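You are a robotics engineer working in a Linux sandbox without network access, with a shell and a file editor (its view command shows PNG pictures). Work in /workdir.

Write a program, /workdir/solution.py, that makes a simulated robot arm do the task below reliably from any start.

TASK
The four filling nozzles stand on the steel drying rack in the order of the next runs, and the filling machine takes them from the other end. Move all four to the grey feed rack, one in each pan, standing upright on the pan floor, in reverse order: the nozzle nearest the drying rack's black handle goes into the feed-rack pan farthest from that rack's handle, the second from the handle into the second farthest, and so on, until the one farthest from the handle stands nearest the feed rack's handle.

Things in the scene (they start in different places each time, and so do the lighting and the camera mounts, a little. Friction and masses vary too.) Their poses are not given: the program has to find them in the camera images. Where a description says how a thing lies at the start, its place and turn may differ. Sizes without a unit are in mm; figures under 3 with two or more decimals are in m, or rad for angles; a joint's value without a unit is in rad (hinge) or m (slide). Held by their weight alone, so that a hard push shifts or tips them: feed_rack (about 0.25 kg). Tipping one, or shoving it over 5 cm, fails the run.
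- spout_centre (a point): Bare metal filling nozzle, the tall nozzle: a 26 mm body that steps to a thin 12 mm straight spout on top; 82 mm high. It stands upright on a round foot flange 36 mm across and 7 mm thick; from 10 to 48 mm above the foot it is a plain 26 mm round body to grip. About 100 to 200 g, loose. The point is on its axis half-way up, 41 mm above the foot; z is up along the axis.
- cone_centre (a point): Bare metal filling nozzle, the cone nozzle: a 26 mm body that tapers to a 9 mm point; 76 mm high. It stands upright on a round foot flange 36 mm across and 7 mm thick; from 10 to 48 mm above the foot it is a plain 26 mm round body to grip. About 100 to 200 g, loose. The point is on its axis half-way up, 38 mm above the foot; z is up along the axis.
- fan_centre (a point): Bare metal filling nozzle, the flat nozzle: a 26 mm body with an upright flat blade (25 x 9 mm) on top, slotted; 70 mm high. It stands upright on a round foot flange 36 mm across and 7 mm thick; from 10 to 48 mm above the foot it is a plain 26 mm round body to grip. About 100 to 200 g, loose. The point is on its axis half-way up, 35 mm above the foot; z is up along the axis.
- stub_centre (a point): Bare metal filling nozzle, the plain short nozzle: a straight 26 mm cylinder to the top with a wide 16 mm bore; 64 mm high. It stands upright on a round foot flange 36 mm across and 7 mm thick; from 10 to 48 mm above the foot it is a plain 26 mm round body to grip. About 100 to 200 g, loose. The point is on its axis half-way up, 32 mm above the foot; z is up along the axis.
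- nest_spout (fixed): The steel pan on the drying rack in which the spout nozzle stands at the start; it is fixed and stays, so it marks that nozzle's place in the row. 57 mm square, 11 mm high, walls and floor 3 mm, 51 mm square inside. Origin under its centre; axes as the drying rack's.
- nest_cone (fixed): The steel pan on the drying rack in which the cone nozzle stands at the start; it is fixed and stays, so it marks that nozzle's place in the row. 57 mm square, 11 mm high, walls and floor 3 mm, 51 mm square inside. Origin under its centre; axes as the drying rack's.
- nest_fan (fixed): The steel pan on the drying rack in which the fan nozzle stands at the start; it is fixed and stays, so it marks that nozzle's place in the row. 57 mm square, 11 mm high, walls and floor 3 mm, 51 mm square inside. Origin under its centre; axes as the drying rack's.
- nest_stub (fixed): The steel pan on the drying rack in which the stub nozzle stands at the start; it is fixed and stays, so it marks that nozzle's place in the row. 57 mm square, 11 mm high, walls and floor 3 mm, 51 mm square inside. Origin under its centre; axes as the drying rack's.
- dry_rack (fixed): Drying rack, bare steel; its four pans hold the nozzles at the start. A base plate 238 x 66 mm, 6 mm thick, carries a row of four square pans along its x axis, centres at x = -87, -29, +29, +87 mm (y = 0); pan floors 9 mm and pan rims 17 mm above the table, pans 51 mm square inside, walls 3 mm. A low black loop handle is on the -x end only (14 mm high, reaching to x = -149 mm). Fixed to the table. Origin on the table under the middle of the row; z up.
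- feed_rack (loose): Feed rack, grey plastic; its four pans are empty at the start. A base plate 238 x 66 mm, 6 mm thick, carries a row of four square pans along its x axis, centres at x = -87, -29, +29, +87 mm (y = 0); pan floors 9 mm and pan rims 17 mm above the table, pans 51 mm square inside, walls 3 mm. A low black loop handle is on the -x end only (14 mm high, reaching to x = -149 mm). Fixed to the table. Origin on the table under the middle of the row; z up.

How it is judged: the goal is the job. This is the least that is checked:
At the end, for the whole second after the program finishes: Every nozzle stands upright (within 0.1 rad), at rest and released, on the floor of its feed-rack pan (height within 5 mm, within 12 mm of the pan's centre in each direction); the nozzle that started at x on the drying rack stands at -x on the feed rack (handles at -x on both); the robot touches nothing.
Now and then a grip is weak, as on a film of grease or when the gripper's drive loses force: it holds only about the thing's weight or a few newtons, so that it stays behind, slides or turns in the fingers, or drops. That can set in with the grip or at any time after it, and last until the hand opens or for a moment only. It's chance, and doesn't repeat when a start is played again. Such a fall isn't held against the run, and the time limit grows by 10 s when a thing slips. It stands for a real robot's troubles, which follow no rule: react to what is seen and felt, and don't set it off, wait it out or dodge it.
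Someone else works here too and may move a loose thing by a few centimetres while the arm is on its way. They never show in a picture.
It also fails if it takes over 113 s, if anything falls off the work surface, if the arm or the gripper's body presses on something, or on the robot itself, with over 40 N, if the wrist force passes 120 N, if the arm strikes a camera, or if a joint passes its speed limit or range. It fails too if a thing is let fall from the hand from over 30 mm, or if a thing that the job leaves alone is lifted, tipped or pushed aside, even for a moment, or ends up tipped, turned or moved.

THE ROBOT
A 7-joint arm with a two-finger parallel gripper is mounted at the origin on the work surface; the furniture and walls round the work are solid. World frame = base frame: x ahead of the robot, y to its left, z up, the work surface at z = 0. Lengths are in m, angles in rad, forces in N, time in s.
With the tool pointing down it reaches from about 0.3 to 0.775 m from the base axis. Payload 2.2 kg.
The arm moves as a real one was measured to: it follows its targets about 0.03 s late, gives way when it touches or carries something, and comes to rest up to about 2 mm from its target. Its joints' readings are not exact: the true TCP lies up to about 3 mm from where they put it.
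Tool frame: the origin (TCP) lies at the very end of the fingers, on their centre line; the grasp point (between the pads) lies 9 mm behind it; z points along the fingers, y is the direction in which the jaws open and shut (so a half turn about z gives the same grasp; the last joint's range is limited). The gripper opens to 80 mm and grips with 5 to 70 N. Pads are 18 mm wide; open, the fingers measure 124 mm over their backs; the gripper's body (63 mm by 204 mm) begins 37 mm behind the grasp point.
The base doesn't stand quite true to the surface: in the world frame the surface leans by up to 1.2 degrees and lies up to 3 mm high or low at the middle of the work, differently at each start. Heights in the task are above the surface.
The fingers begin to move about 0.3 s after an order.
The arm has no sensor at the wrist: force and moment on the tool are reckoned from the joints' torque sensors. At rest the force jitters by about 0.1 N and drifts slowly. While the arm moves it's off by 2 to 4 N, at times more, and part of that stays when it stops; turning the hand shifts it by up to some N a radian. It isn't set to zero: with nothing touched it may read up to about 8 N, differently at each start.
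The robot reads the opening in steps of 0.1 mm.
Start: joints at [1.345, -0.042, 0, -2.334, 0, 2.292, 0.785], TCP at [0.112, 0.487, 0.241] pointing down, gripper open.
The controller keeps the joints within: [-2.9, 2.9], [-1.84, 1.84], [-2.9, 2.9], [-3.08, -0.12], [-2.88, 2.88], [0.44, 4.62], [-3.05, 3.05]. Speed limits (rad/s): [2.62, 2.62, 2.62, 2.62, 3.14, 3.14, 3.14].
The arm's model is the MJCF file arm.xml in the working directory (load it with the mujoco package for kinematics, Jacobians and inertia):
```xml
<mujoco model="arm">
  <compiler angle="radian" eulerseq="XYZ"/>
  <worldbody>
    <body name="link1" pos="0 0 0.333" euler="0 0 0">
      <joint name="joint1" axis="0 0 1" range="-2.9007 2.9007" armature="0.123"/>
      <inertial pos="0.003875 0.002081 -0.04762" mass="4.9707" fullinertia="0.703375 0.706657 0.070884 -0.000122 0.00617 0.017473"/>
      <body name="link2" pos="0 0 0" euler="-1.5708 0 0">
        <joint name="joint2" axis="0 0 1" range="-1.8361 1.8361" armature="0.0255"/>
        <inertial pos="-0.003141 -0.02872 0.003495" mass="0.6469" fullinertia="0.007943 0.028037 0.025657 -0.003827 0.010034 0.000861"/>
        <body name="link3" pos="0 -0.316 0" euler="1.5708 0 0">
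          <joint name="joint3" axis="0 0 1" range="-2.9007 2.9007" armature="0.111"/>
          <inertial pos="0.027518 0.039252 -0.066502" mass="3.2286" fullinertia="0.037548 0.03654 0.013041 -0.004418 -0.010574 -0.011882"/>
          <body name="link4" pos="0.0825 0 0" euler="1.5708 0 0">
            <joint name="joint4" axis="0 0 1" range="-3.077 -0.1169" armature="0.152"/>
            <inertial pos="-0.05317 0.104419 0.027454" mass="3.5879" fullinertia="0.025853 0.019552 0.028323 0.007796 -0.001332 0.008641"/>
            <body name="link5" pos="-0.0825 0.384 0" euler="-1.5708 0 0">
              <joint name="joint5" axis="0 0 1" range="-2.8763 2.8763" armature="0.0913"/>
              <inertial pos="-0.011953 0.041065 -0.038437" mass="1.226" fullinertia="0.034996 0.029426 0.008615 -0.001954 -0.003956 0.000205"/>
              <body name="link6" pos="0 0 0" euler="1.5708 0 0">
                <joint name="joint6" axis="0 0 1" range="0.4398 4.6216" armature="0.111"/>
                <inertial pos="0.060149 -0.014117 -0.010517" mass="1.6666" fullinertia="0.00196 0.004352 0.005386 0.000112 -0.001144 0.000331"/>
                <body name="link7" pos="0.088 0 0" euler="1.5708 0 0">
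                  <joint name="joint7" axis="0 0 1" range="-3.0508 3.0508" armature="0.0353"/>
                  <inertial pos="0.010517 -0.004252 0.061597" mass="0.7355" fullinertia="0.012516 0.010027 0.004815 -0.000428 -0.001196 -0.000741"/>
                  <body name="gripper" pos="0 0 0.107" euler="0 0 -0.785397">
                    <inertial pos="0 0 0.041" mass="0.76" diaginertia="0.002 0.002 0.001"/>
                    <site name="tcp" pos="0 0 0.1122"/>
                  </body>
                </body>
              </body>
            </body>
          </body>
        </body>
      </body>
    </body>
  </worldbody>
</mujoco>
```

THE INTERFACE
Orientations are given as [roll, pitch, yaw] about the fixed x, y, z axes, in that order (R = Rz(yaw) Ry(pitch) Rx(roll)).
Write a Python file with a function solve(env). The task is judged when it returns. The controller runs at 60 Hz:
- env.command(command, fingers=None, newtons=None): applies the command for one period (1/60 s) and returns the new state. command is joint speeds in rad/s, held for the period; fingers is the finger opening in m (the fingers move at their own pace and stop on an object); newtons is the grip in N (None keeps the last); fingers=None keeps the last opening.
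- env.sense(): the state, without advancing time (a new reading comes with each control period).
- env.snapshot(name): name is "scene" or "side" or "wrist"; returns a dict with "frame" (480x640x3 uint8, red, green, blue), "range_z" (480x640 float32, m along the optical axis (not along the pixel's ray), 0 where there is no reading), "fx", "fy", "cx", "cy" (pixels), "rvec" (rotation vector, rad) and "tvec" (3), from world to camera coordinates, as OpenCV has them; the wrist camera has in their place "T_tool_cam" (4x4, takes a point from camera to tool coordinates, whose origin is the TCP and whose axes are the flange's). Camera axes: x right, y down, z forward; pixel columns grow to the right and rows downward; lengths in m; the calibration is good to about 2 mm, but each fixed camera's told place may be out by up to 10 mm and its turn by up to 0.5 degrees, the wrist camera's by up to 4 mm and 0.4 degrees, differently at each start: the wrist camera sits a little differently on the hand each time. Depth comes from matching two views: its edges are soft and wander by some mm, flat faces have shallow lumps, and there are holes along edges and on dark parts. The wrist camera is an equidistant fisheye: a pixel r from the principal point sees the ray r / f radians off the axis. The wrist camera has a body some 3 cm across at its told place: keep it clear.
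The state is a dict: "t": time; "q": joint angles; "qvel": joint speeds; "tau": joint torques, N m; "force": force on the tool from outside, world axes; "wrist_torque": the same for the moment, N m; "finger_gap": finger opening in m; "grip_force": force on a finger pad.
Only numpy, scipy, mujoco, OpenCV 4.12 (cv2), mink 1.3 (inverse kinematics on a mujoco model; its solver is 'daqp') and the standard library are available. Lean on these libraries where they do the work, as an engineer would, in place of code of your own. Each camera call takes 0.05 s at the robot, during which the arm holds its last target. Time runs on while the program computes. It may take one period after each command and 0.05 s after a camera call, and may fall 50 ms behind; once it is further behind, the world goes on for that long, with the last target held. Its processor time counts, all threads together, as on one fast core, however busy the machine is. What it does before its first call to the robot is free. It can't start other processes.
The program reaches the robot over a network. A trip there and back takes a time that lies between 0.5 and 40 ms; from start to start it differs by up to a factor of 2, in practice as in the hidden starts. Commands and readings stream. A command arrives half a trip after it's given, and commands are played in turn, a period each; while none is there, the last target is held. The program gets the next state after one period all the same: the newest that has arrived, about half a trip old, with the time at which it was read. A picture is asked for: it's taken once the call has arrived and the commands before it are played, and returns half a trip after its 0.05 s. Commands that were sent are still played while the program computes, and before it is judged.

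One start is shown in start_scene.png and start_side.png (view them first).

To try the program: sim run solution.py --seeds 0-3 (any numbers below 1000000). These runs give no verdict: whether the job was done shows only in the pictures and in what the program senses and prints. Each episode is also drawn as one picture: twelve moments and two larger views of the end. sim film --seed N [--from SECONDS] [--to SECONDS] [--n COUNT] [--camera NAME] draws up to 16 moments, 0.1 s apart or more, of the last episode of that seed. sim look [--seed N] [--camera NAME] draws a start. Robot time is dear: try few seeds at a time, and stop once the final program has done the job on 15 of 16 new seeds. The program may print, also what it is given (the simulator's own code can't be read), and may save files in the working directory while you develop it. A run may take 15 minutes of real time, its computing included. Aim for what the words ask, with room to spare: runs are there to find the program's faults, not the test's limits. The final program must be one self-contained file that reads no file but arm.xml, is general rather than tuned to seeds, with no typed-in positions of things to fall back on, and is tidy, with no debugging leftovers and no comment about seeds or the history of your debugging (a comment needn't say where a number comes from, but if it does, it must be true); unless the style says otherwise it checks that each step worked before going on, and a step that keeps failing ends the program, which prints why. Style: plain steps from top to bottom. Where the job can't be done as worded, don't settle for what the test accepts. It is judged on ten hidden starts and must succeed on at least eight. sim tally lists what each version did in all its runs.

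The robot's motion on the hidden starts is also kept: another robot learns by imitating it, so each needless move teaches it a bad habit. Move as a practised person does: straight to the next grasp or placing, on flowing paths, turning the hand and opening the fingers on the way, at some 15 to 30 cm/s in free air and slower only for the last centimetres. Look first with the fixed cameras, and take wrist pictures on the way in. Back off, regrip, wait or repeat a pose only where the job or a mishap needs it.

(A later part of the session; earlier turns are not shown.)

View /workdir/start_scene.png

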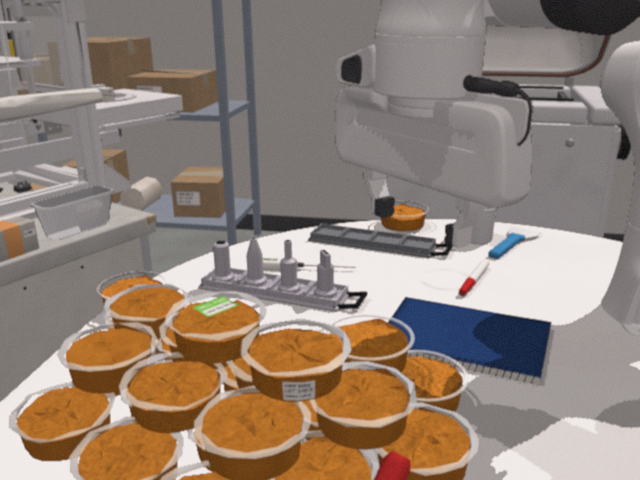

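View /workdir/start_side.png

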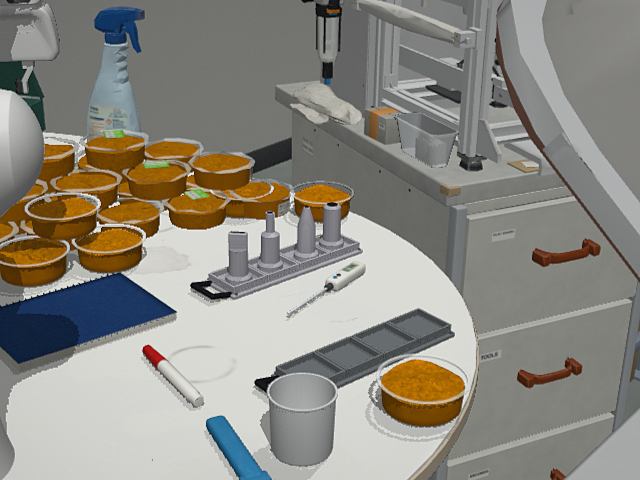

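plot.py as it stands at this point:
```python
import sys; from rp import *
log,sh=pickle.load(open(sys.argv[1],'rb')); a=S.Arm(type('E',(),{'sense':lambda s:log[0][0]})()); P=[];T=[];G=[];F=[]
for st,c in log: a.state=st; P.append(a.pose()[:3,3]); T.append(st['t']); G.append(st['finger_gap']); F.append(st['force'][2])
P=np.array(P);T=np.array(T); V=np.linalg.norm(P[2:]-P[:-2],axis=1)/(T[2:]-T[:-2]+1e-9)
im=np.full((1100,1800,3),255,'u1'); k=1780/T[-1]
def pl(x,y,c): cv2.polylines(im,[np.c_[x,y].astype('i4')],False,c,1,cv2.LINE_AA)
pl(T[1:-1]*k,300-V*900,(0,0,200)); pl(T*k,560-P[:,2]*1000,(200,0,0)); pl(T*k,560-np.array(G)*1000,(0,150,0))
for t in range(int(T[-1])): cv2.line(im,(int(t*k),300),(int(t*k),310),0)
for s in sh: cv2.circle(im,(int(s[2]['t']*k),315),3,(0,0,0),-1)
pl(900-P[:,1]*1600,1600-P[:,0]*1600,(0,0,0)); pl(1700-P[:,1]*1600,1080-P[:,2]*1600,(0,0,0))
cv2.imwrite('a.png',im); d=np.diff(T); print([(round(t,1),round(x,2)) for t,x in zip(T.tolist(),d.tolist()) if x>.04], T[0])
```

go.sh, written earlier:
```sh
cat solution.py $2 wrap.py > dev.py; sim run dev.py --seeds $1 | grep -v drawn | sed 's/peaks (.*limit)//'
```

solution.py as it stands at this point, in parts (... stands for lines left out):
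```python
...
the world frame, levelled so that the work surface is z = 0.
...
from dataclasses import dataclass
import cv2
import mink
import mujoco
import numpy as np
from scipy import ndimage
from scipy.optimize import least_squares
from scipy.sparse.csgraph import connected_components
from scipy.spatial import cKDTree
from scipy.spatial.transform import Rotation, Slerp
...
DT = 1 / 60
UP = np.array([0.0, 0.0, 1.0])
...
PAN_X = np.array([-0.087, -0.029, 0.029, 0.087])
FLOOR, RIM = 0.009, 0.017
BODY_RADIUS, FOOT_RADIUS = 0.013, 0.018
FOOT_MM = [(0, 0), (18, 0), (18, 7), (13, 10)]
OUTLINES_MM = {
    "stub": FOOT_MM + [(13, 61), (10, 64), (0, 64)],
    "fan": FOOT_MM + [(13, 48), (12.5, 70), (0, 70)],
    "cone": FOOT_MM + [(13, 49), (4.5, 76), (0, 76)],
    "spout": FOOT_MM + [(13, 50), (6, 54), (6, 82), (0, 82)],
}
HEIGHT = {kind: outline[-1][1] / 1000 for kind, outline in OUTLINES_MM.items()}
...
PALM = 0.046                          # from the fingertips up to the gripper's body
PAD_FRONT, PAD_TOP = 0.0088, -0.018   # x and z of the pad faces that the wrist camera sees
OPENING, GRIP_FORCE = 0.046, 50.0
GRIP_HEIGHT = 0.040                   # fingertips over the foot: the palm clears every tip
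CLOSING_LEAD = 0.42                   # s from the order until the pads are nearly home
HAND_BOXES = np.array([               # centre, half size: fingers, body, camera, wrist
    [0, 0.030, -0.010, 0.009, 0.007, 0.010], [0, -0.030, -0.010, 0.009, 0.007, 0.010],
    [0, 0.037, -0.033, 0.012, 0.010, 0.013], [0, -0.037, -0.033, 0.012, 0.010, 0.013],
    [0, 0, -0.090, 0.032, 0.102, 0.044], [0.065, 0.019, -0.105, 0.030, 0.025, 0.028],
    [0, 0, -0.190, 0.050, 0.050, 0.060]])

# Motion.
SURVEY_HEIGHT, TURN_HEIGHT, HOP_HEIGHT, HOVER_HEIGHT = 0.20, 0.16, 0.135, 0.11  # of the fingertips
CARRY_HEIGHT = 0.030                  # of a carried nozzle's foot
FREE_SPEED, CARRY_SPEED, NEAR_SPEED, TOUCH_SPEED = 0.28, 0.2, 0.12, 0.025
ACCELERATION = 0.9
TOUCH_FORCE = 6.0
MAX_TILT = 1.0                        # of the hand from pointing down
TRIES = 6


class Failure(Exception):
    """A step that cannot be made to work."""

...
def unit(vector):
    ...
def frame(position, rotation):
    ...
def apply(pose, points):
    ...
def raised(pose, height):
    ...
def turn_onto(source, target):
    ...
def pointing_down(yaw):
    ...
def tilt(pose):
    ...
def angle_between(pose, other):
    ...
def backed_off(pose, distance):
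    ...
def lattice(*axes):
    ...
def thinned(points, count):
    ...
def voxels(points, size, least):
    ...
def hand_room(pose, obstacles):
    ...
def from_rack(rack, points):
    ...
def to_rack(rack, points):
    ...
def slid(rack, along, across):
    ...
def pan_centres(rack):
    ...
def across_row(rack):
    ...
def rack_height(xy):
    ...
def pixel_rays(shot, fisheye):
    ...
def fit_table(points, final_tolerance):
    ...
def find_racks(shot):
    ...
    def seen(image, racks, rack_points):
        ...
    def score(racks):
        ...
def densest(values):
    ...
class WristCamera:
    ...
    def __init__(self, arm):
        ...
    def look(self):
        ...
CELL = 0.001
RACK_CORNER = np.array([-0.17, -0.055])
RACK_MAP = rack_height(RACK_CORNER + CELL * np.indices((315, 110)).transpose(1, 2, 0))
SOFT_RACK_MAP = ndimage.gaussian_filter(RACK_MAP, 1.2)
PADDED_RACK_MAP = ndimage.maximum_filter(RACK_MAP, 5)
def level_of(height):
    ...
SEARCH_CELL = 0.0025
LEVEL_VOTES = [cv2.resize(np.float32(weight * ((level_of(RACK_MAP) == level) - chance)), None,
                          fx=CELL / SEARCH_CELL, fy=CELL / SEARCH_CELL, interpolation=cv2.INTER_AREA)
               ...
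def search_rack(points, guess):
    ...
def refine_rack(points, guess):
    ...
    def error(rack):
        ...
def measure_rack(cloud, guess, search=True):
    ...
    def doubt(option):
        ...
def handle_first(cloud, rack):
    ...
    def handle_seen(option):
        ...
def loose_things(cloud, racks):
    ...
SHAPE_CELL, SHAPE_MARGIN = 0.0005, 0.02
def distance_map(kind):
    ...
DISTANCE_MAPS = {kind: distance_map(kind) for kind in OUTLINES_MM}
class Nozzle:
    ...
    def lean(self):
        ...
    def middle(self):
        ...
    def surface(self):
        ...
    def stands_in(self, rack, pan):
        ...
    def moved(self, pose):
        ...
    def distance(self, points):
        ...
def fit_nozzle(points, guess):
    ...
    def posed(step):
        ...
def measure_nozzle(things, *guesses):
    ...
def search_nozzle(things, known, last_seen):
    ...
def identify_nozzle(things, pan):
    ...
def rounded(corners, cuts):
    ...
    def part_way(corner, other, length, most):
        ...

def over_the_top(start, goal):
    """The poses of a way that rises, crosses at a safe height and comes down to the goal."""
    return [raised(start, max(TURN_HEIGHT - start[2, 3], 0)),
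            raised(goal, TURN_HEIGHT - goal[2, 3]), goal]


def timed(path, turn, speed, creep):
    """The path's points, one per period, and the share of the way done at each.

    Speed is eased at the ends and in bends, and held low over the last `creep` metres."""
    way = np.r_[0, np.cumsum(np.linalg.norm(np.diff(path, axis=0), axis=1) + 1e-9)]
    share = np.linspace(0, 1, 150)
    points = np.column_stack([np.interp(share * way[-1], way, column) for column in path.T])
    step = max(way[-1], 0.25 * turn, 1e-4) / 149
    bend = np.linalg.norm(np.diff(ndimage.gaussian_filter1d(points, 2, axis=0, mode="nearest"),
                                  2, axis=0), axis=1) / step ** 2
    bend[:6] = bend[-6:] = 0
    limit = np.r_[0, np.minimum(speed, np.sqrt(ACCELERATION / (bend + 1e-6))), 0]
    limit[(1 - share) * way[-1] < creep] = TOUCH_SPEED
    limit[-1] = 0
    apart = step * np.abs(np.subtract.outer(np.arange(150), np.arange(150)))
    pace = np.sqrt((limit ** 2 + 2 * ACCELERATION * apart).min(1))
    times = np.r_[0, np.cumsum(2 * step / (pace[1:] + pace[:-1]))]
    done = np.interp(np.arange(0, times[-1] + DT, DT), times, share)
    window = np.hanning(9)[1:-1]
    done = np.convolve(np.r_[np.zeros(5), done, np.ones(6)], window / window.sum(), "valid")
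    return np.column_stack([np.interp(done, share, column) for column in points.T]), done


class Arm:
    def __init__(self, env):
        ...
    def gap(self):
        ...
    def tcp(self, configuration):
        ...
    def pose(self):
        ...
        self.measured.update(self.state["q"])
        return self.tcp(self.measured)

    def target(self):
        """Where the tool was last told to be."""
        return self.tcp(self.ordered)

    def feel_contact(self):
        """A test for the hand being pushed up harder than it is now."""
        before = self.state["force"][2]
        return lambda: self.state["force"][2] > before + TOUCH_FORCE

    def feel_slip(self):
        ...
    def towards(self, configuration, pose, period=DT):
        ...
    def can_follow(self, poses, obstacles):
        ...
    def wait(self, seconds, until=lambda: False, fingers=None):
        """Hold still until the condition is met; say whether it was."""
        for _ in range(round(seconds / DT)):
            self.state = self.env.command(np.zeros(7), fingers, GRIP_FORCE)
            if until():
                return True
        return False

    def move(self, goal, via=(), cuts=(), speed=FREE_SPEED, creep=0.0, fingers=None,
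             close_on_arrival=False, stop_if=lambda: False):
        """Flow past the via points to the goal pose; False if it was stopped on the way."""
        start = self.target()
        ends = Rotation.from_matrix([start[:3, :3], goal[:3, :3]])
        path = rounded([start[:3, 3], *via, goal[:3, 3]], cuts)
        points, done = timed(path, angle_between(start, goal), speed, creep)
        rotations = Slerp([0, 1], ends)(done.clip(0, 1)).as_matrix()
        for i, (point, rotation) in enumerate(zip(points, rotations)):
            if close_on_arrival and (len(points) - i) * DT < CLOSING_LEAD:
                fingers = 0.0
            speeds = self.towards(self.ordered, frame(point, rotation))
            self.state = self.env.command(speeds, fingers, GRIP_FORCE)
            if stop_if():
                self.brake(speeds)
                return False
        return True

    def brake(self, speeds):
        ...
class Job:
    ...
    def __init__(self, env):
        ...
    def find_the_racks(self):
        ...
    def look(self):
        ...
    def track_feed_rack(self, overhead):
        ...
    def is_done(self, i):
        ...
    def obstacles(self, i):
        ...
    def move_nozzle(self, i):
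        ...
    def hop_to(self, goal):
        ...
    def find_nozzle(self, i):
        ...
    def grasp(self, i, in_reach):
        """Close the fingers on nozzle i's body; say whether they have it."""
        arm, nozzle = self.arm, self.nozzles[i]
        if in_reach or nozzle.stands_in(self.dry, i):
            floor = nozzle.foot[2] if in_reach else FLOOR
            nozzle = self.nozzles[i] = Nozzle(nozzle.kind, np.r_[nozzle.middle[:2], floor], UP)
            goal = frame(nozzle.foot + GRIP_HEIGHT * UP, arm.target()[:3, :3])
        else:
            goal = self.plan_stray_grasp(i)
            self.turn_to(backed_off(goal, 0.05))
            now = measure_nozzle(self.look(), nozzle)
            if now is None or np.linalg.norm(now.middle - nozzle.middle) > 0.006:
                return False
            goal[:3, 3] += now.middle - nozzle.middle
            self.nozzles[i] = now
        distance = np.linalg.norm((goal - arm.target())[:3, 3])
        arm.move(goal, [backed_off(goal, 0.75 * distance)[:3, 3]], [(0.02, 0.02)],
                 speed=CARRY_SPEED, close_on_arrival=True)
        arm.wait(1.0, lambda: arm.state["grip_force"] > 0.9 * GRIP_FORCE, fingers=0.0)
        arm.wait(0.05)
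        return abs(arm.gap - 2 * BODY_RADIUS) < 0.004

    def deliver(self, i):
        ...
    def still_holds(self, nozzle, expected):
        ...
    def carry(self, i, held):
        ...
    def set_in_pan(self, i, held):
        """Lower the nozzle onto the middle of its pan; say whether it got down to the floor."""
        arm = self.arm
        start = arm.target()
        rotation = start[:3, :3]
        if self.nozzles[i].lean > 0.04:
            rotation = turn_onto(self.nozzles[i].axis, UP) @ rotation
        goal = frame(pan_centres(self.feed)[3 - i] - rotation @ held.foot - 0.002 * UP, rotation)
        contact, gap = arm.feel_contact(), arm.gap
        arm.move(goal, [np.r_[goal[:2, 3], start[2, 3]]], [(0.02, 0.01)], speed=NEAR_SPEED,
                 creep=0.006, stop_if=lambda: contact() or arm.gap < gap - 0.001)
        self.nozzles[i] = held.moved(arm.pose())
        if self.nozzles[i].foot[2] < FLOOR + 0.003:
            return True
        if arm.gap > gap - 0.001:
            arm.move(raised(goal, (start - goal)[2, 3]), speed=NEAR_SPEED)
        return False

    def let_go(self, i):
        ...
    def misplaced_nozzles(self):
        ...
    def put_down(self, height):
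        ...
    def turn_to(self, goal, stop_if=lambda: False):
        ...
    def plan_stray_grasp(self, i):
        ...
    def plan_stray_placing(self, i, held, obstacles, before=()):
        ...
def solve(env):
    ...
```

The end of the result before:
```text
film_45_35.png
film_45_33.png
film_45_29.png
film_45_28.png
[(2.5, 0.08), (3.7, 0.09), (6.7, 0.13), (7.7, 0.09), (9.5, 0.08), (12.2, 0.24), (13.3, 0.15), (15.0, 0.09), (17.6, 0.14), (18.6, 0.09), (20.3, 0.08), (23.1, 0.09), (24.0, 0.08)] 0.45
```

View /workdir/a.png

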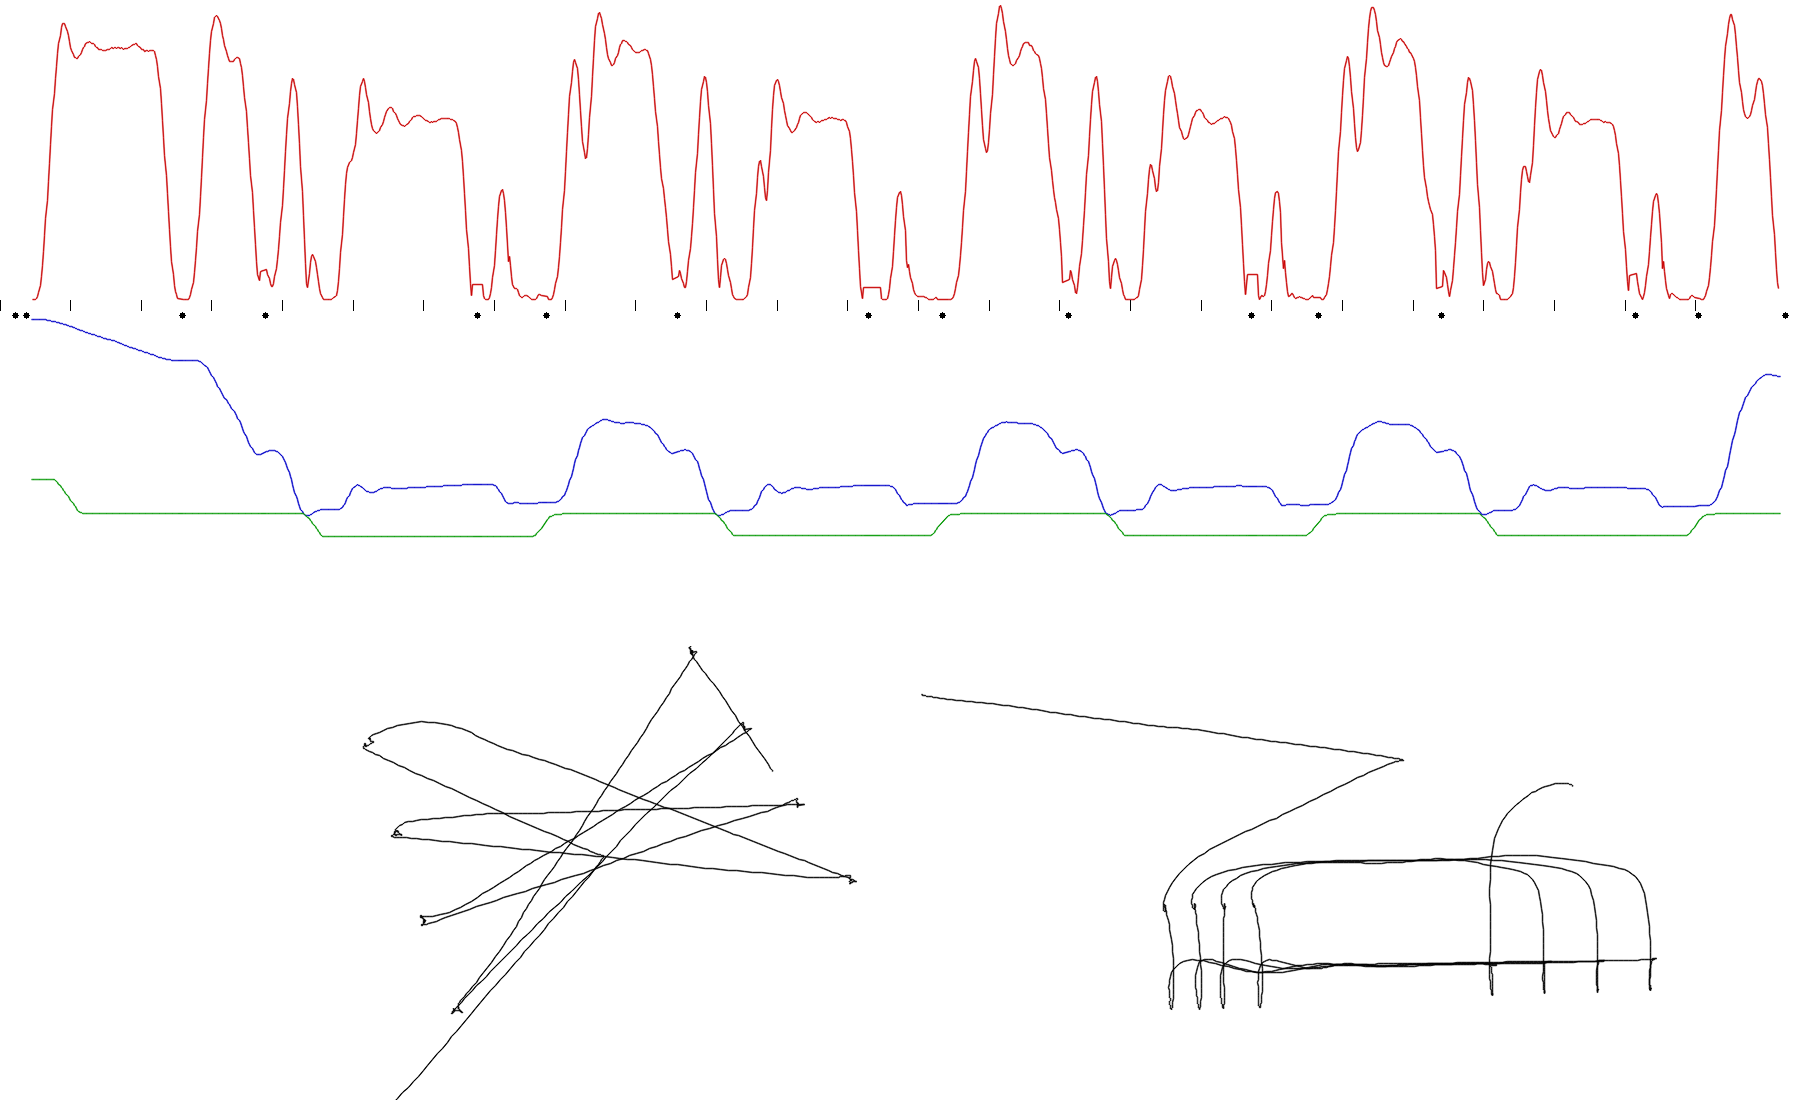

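```bash
cd /workdir; python - <<'E'
s=open('solution.py').read()
def rep(a,b):
    global s
    assert s.count(a)==1,(a,s.count(a)); s=s.replace(a,b)
i=s.index('def timed(');j=s.index('class Arm')
s=s[:i]+'''def timed(path, turn, speed):
    """The path's points, one per period, and the share of the way done at each.

    Every change of speed is spread over one swing of the arm, so that it does not ring."""
    way = np.r_[0, np.cumsum(np.linalg.norm(np.diff(path, axis=0), axis=1) + 1e-9)]
    periods = 1 + int(max(way[-1] / speed, turn / TURN_SPEED) / DT)
    pace = np.convolve(np.convolve(np.ones(periods), np.ones(round(SWING / DT))), np.ones(4))
    done = np.cumsum(pace) / pace.sum()
    return np.column_stack([np.interp(done * way[-1], way, column) for column in path.T]), done


'''+s[j:]
rep('''FREE_SPEED, CARRY_SPEED, NEAR_SPEED, TOUCH_SPEED = 0.28, 0.2, 0.12, 0.025
ACCELERATION = 0.9
TOUCH_FORCE = 6.0
''','''FREE_SPEED, CARRY_SPEED, NEAR_SPEED = 0.27, 0.19, 0.1
TURN_SPEED = 1.1                      # rad/s
SWING = 0.37                          # s, the period at which the arm rings
TOUCH_FORCE, BUMP_FORCE = 6.0, 15.0
''')
rep("speed=FREE_SPEED, creep=0.0, fingers=None,","speed=FREE_SPEED, fingers=None,")
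rep("goal), speed, creep)","goal), speed)")
rep("                 creep=0.006, stop_if","                 stop_if")
rep("def feel_contact(self):","def feel_contact(self, newtons=TOUCH_FORCE):")
rep("before + TOUCH_FORCE","before + newtons")
rep('''        arm.move(goal, [backed_off(goal, 0.75 * distance)[:3, 3]], [(0.02, 0.02)],
                 speed=CARRY_SPEED, close_on_arrival=True)
''','''        if not arm.move(goal, [backed_off(goal, 0.75 * distance)[:3, 3]], [(0.02, 0.02)],
                        speed=CARRY_SPEED, close_on_arrival=True,
                        stop_if=arm.feel_contact(BUMP_FORCE)):
            print("the hand touched something on its way to the nozzle")
            arm.move(backed_off(arm.target(), 0.01), speed=NEAR_SPEED, fingers=OPENING)
            return False
''')
open('solution.py','w').write(s)
E
cat > inject.py <<'E'

CARRY_HEIGHT=0.027
_carry=Job.carry
def _c(self,i,held):
    env=self.arm.env
    if not hasattr(self,'rng'):
        self.rng=np.random.default_rng(int(self.dry[0]*1e4)); self.victim=self.rng.integers(4)
    if i!=self.victim: return _carry(self,i,held)
    self.victim=-1; n0=int(self.rng.uniform(.25,1.1)*60); cmd=env.command; k=[0]; print('INJECT',i,n0/60)
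    def c(v,f=None,n=None):
        k[0]+=1
        if k[0]==n0: f=0.03
        if k[0]==n0+7: f=0.0
        return cmd(v,f,n)
    env.command=c
    try: return _carry(self,i,held)
    finally: del env.command
Job.carry=_c
E
sh go.sh 29 | tee o.txt; python plot.py $(grep -o 'data/r_.*' o.txt); sh go.sh 40-45 inject.py
```

View /workdir/a.png

```text
seed 29: ran (27.38 s, 0.28 s of it while the program computed)
  : {'wrist_N': 12.33, 'joint_speed': 0.32}
  printed:
    7.8 let_go(3,) -> True fan feedxy [ 0.6 -0.4] z 8.9 lean 0.02 gap 39.0
    13.7 let_go(2,) -> True cone feedxy [-0.  -0.4] z 8.6 lean 0.01 gap 38.7
    19.1 let_go(1,) -> True stub feedxy [-0.2 -0.3] z 8.8 lean 0.00 gap 38.4
    24.7 let_go(0,) -> True spout feedxy [-0.1 -0.2] z 8.6 lean 0.00 gap 38.8
    25.9 misplaced_nozzles() -> [] 
    done: all four nozzles stand in the feed rack, in reverse order
    data/r_20269971264.pkl
1 run
[(2.3, 0.08), (3.5, 0.09), (6.7, 0.08), (7.8, 0.17), (9.7, 0.08), (12.5, 0.09), (13.6, 0.08), (15.2, 0.09), (18.0, 0.08), (19.0, 0.09), (20.7, 0.08), (23.6, 0.09), (24.7, 0.08)] 0.2
seed 40: ran (23.55 s, 0.38 s of it while the program computed)
  : {'wrist_N': 10.8, 'joint_speed': 0.35}
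  printed:
    7.2 let_go(3,) -> True fan feedxy [-0.  -0.2] z 8.8 lean 0.02 gap 39.5
    12.1 let_go(2,) -> True spout feedxy [-0.2 -0.5] z 8.7 lean 0.01 gap 38.7
    17.1 let_go(1,) -> True cone feedxy [ 0.1 -0.3] z 8.5 lean 0.00 gap 38.7
    INJECT 0 0.4
    20.4 carry(0,) -> False stub feedxy [-195.1 -164.1] z 9.0 lean 0.00 gap 28.8
    the nozzle slipped from the grip
    21.3 let_go(0,) -> True stub feedxy [-117.8 -110.1] z 14.1 lean 0.18 gap 38.7
    the stub nozzle is not in its pan yet; trying again
    stopped: the stub nozzle lies where the hand cannot pick it up
    data/r_20370792266.pkl
seed 41: ran (9.57 s, 0.53 s of it while the program computed)
  : {'wrist_N': 6.69, 'joint_speed': 0.34}; upsets: ['feed_rack was moved 15 mm at 1.7 s']
  printed:
    INJECT 3 1.0333333333333334
    6.3 carry(3,) -> False cone feedxy [247.4 179.7] z 9.0 lean 0.00 gap 28.8
    the nozzle slipped from the grip
    7.2 let_go(3,) -> True cone feedxy [100.2  37.2] z 14.1 lean 0.25 gap 39.7
    the cone nozzle is not in its pan yet; trying again
    stopped: the cone nozzle lies where the hand cannot pick it up
    data/r_20311827819.pkl
seed 42: ran (24.1 s, 0.63 s of it while the program computed)
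  : {'wrist_N': 13.54, 'joint_speed': 0.38}
  printed:
    7.7 let_go(3,) -> True cone feedxy [0.6 0.2] z 8.8 lean 0.00 gap 38.7
    12.4 let_go(2,) -> True stub feedxy [ 0.2 -0.4] z 8.9 lean 0.01 gap 39.8
    16.8 let_go(1,) -> True fan feedxy [-0.2 -0.4] z 9.0 lean 0.01 gap 39.5
    INJECT 0 1.0833333333333333
    20.5 carry(0,) -> False spout feedxy [-158.7 -104.3] z 9.0 lean 0.00 gap 26.5
    20.7 carry(0,) -> False spout feedxy [-3.1 -2.9] z 20.8 lean 0.01 gap 23.7
    21.5 let_go(0,) -> True spout feedxy [ 0.7 -7.8] z 8.9 lean 0.00 gap 39.4
    22.6 misplaced_nozzles() -> [] 
    done: all four nozzles stand in the feed rack, in reverse order
    data/r_20354886237.pkl
seed 43: ran (9.64 s, 0.62 s of it while the program computed)
  : {'wrist_N': 9.23, 'joint_speed': 0.3}
  printed:
    INJECT 3 1.0833333333333333
    6.2 carry(3,) -> False stub feedxy [177.7 132.9] z 9.0 lean 0.00 gap 29.1
    the nozzle slipped from the grip
    7.1 let_go(3,) -> True stub feedxy [31.2  7.9] z 16.4 lean 0.10 gap 38.8
    the stub nozzle is not in its pan yet; trying again
    stopped: the stub nozzle lies where the hand cannot pick it up
    data/r_20327492800.pkl
seed 44: ran (24.93 s, 0.47 s of it while the program computed)
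  : {'wrist_N': 11.06, 'joint_speed': 0.34}
  printed:
    8.0 let_go(3,) -> True cone feedxy [ 0.7 -0.5] z 8.8 lean 0.01 gap 38.7
    13.3 let_go(2,) -> True spout feedxy [ 0.4 -0.3] z 8.7 lean 0.01 gap 38.7
    18.3 let_go(1,) -> True fan feedxy [ 0.3 -0.1] z 9.0 lean 0.01 gap 39.5
    INJECT 0 0.7166666666666667
    21.8 carry(0,) -> False stub feedxy [-141.4  173.8] z 9.0 lean 0.00 gap 28.7
    the nozzle slipped from the grip
    22.7 let_go(0,) -> True stub feedxy [-34.7  76.7] z 14.7 lean 0.20 gap 37.3
    the stub nozzle is not in its pan yet; trying again
    stopped: the stub nozzle lies where the hand cannot pick it up
    data/r_20391041251.pkl
seed 45: ran (44.71 s, 0.97 s of it while the program computed)
  : {'wrist_N': 12.76, 'joint_speed': 0.57}
  printed:
    7.9 let_go(3,) -> True spout feedxy [0.4 0.3] z 8.8 lean 0.00 gap 40.3
    13.6 let_go(2,) -> True cone feedxy [ 0.3 -0.6] z 8.3 lean 0.00 gap 40.3
    INJECT 1 0.9833333333333333
    17.6 carry(1,) -> False stub feedxy [ -0.9 217.4] z 9.0 lean 0.00 gap 28.1
    the nozzle slipped from the grip
    18.5 let_go(1,) -> True stub feedxy [ 0.4 24.5] z 16.5 lean 0.20 gap 40.4
    the stub nozzle is not in its pan yet; trying again
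    19.2 plan_stray_grasp(1,) -> tilt 0.63 stub feedxy [  0.2 -12.6] z 22.9 lean 1.24 gap 46.0
    23.4 grasp(1,) -> False stub feedxy [  0.2 -12.6] z 22.9 lean 1.24 gap 46.0
    24.3 let_go(1,) -> False stub feedxy [  0.2 -12.6] z 22.9 lean 1.24 gap 46.0
    the stub nozzle is not in its pan yet; trying again
    26.7 plan_stray_grasp(1,) -> tilt 0.70 stub feedxy [2.3 9. ] z 25.9 lean 1.48 gap 46.0
    36.7 let_go(1,) -> True stub feedxy [-0.1  0. ] z 9.0 lean 0.01 gap 46.0
    42.1 let_go(0,) -> True fan feedxy [-0.4 -0.3] z 9.0 lean 0.01 gap 40.4
    43.2 misplaced_nozzles() -> [] 
    done: all four nozzles stand in the feed rack, in reverse order
    data/r_20425956602.pkl
6 run
```

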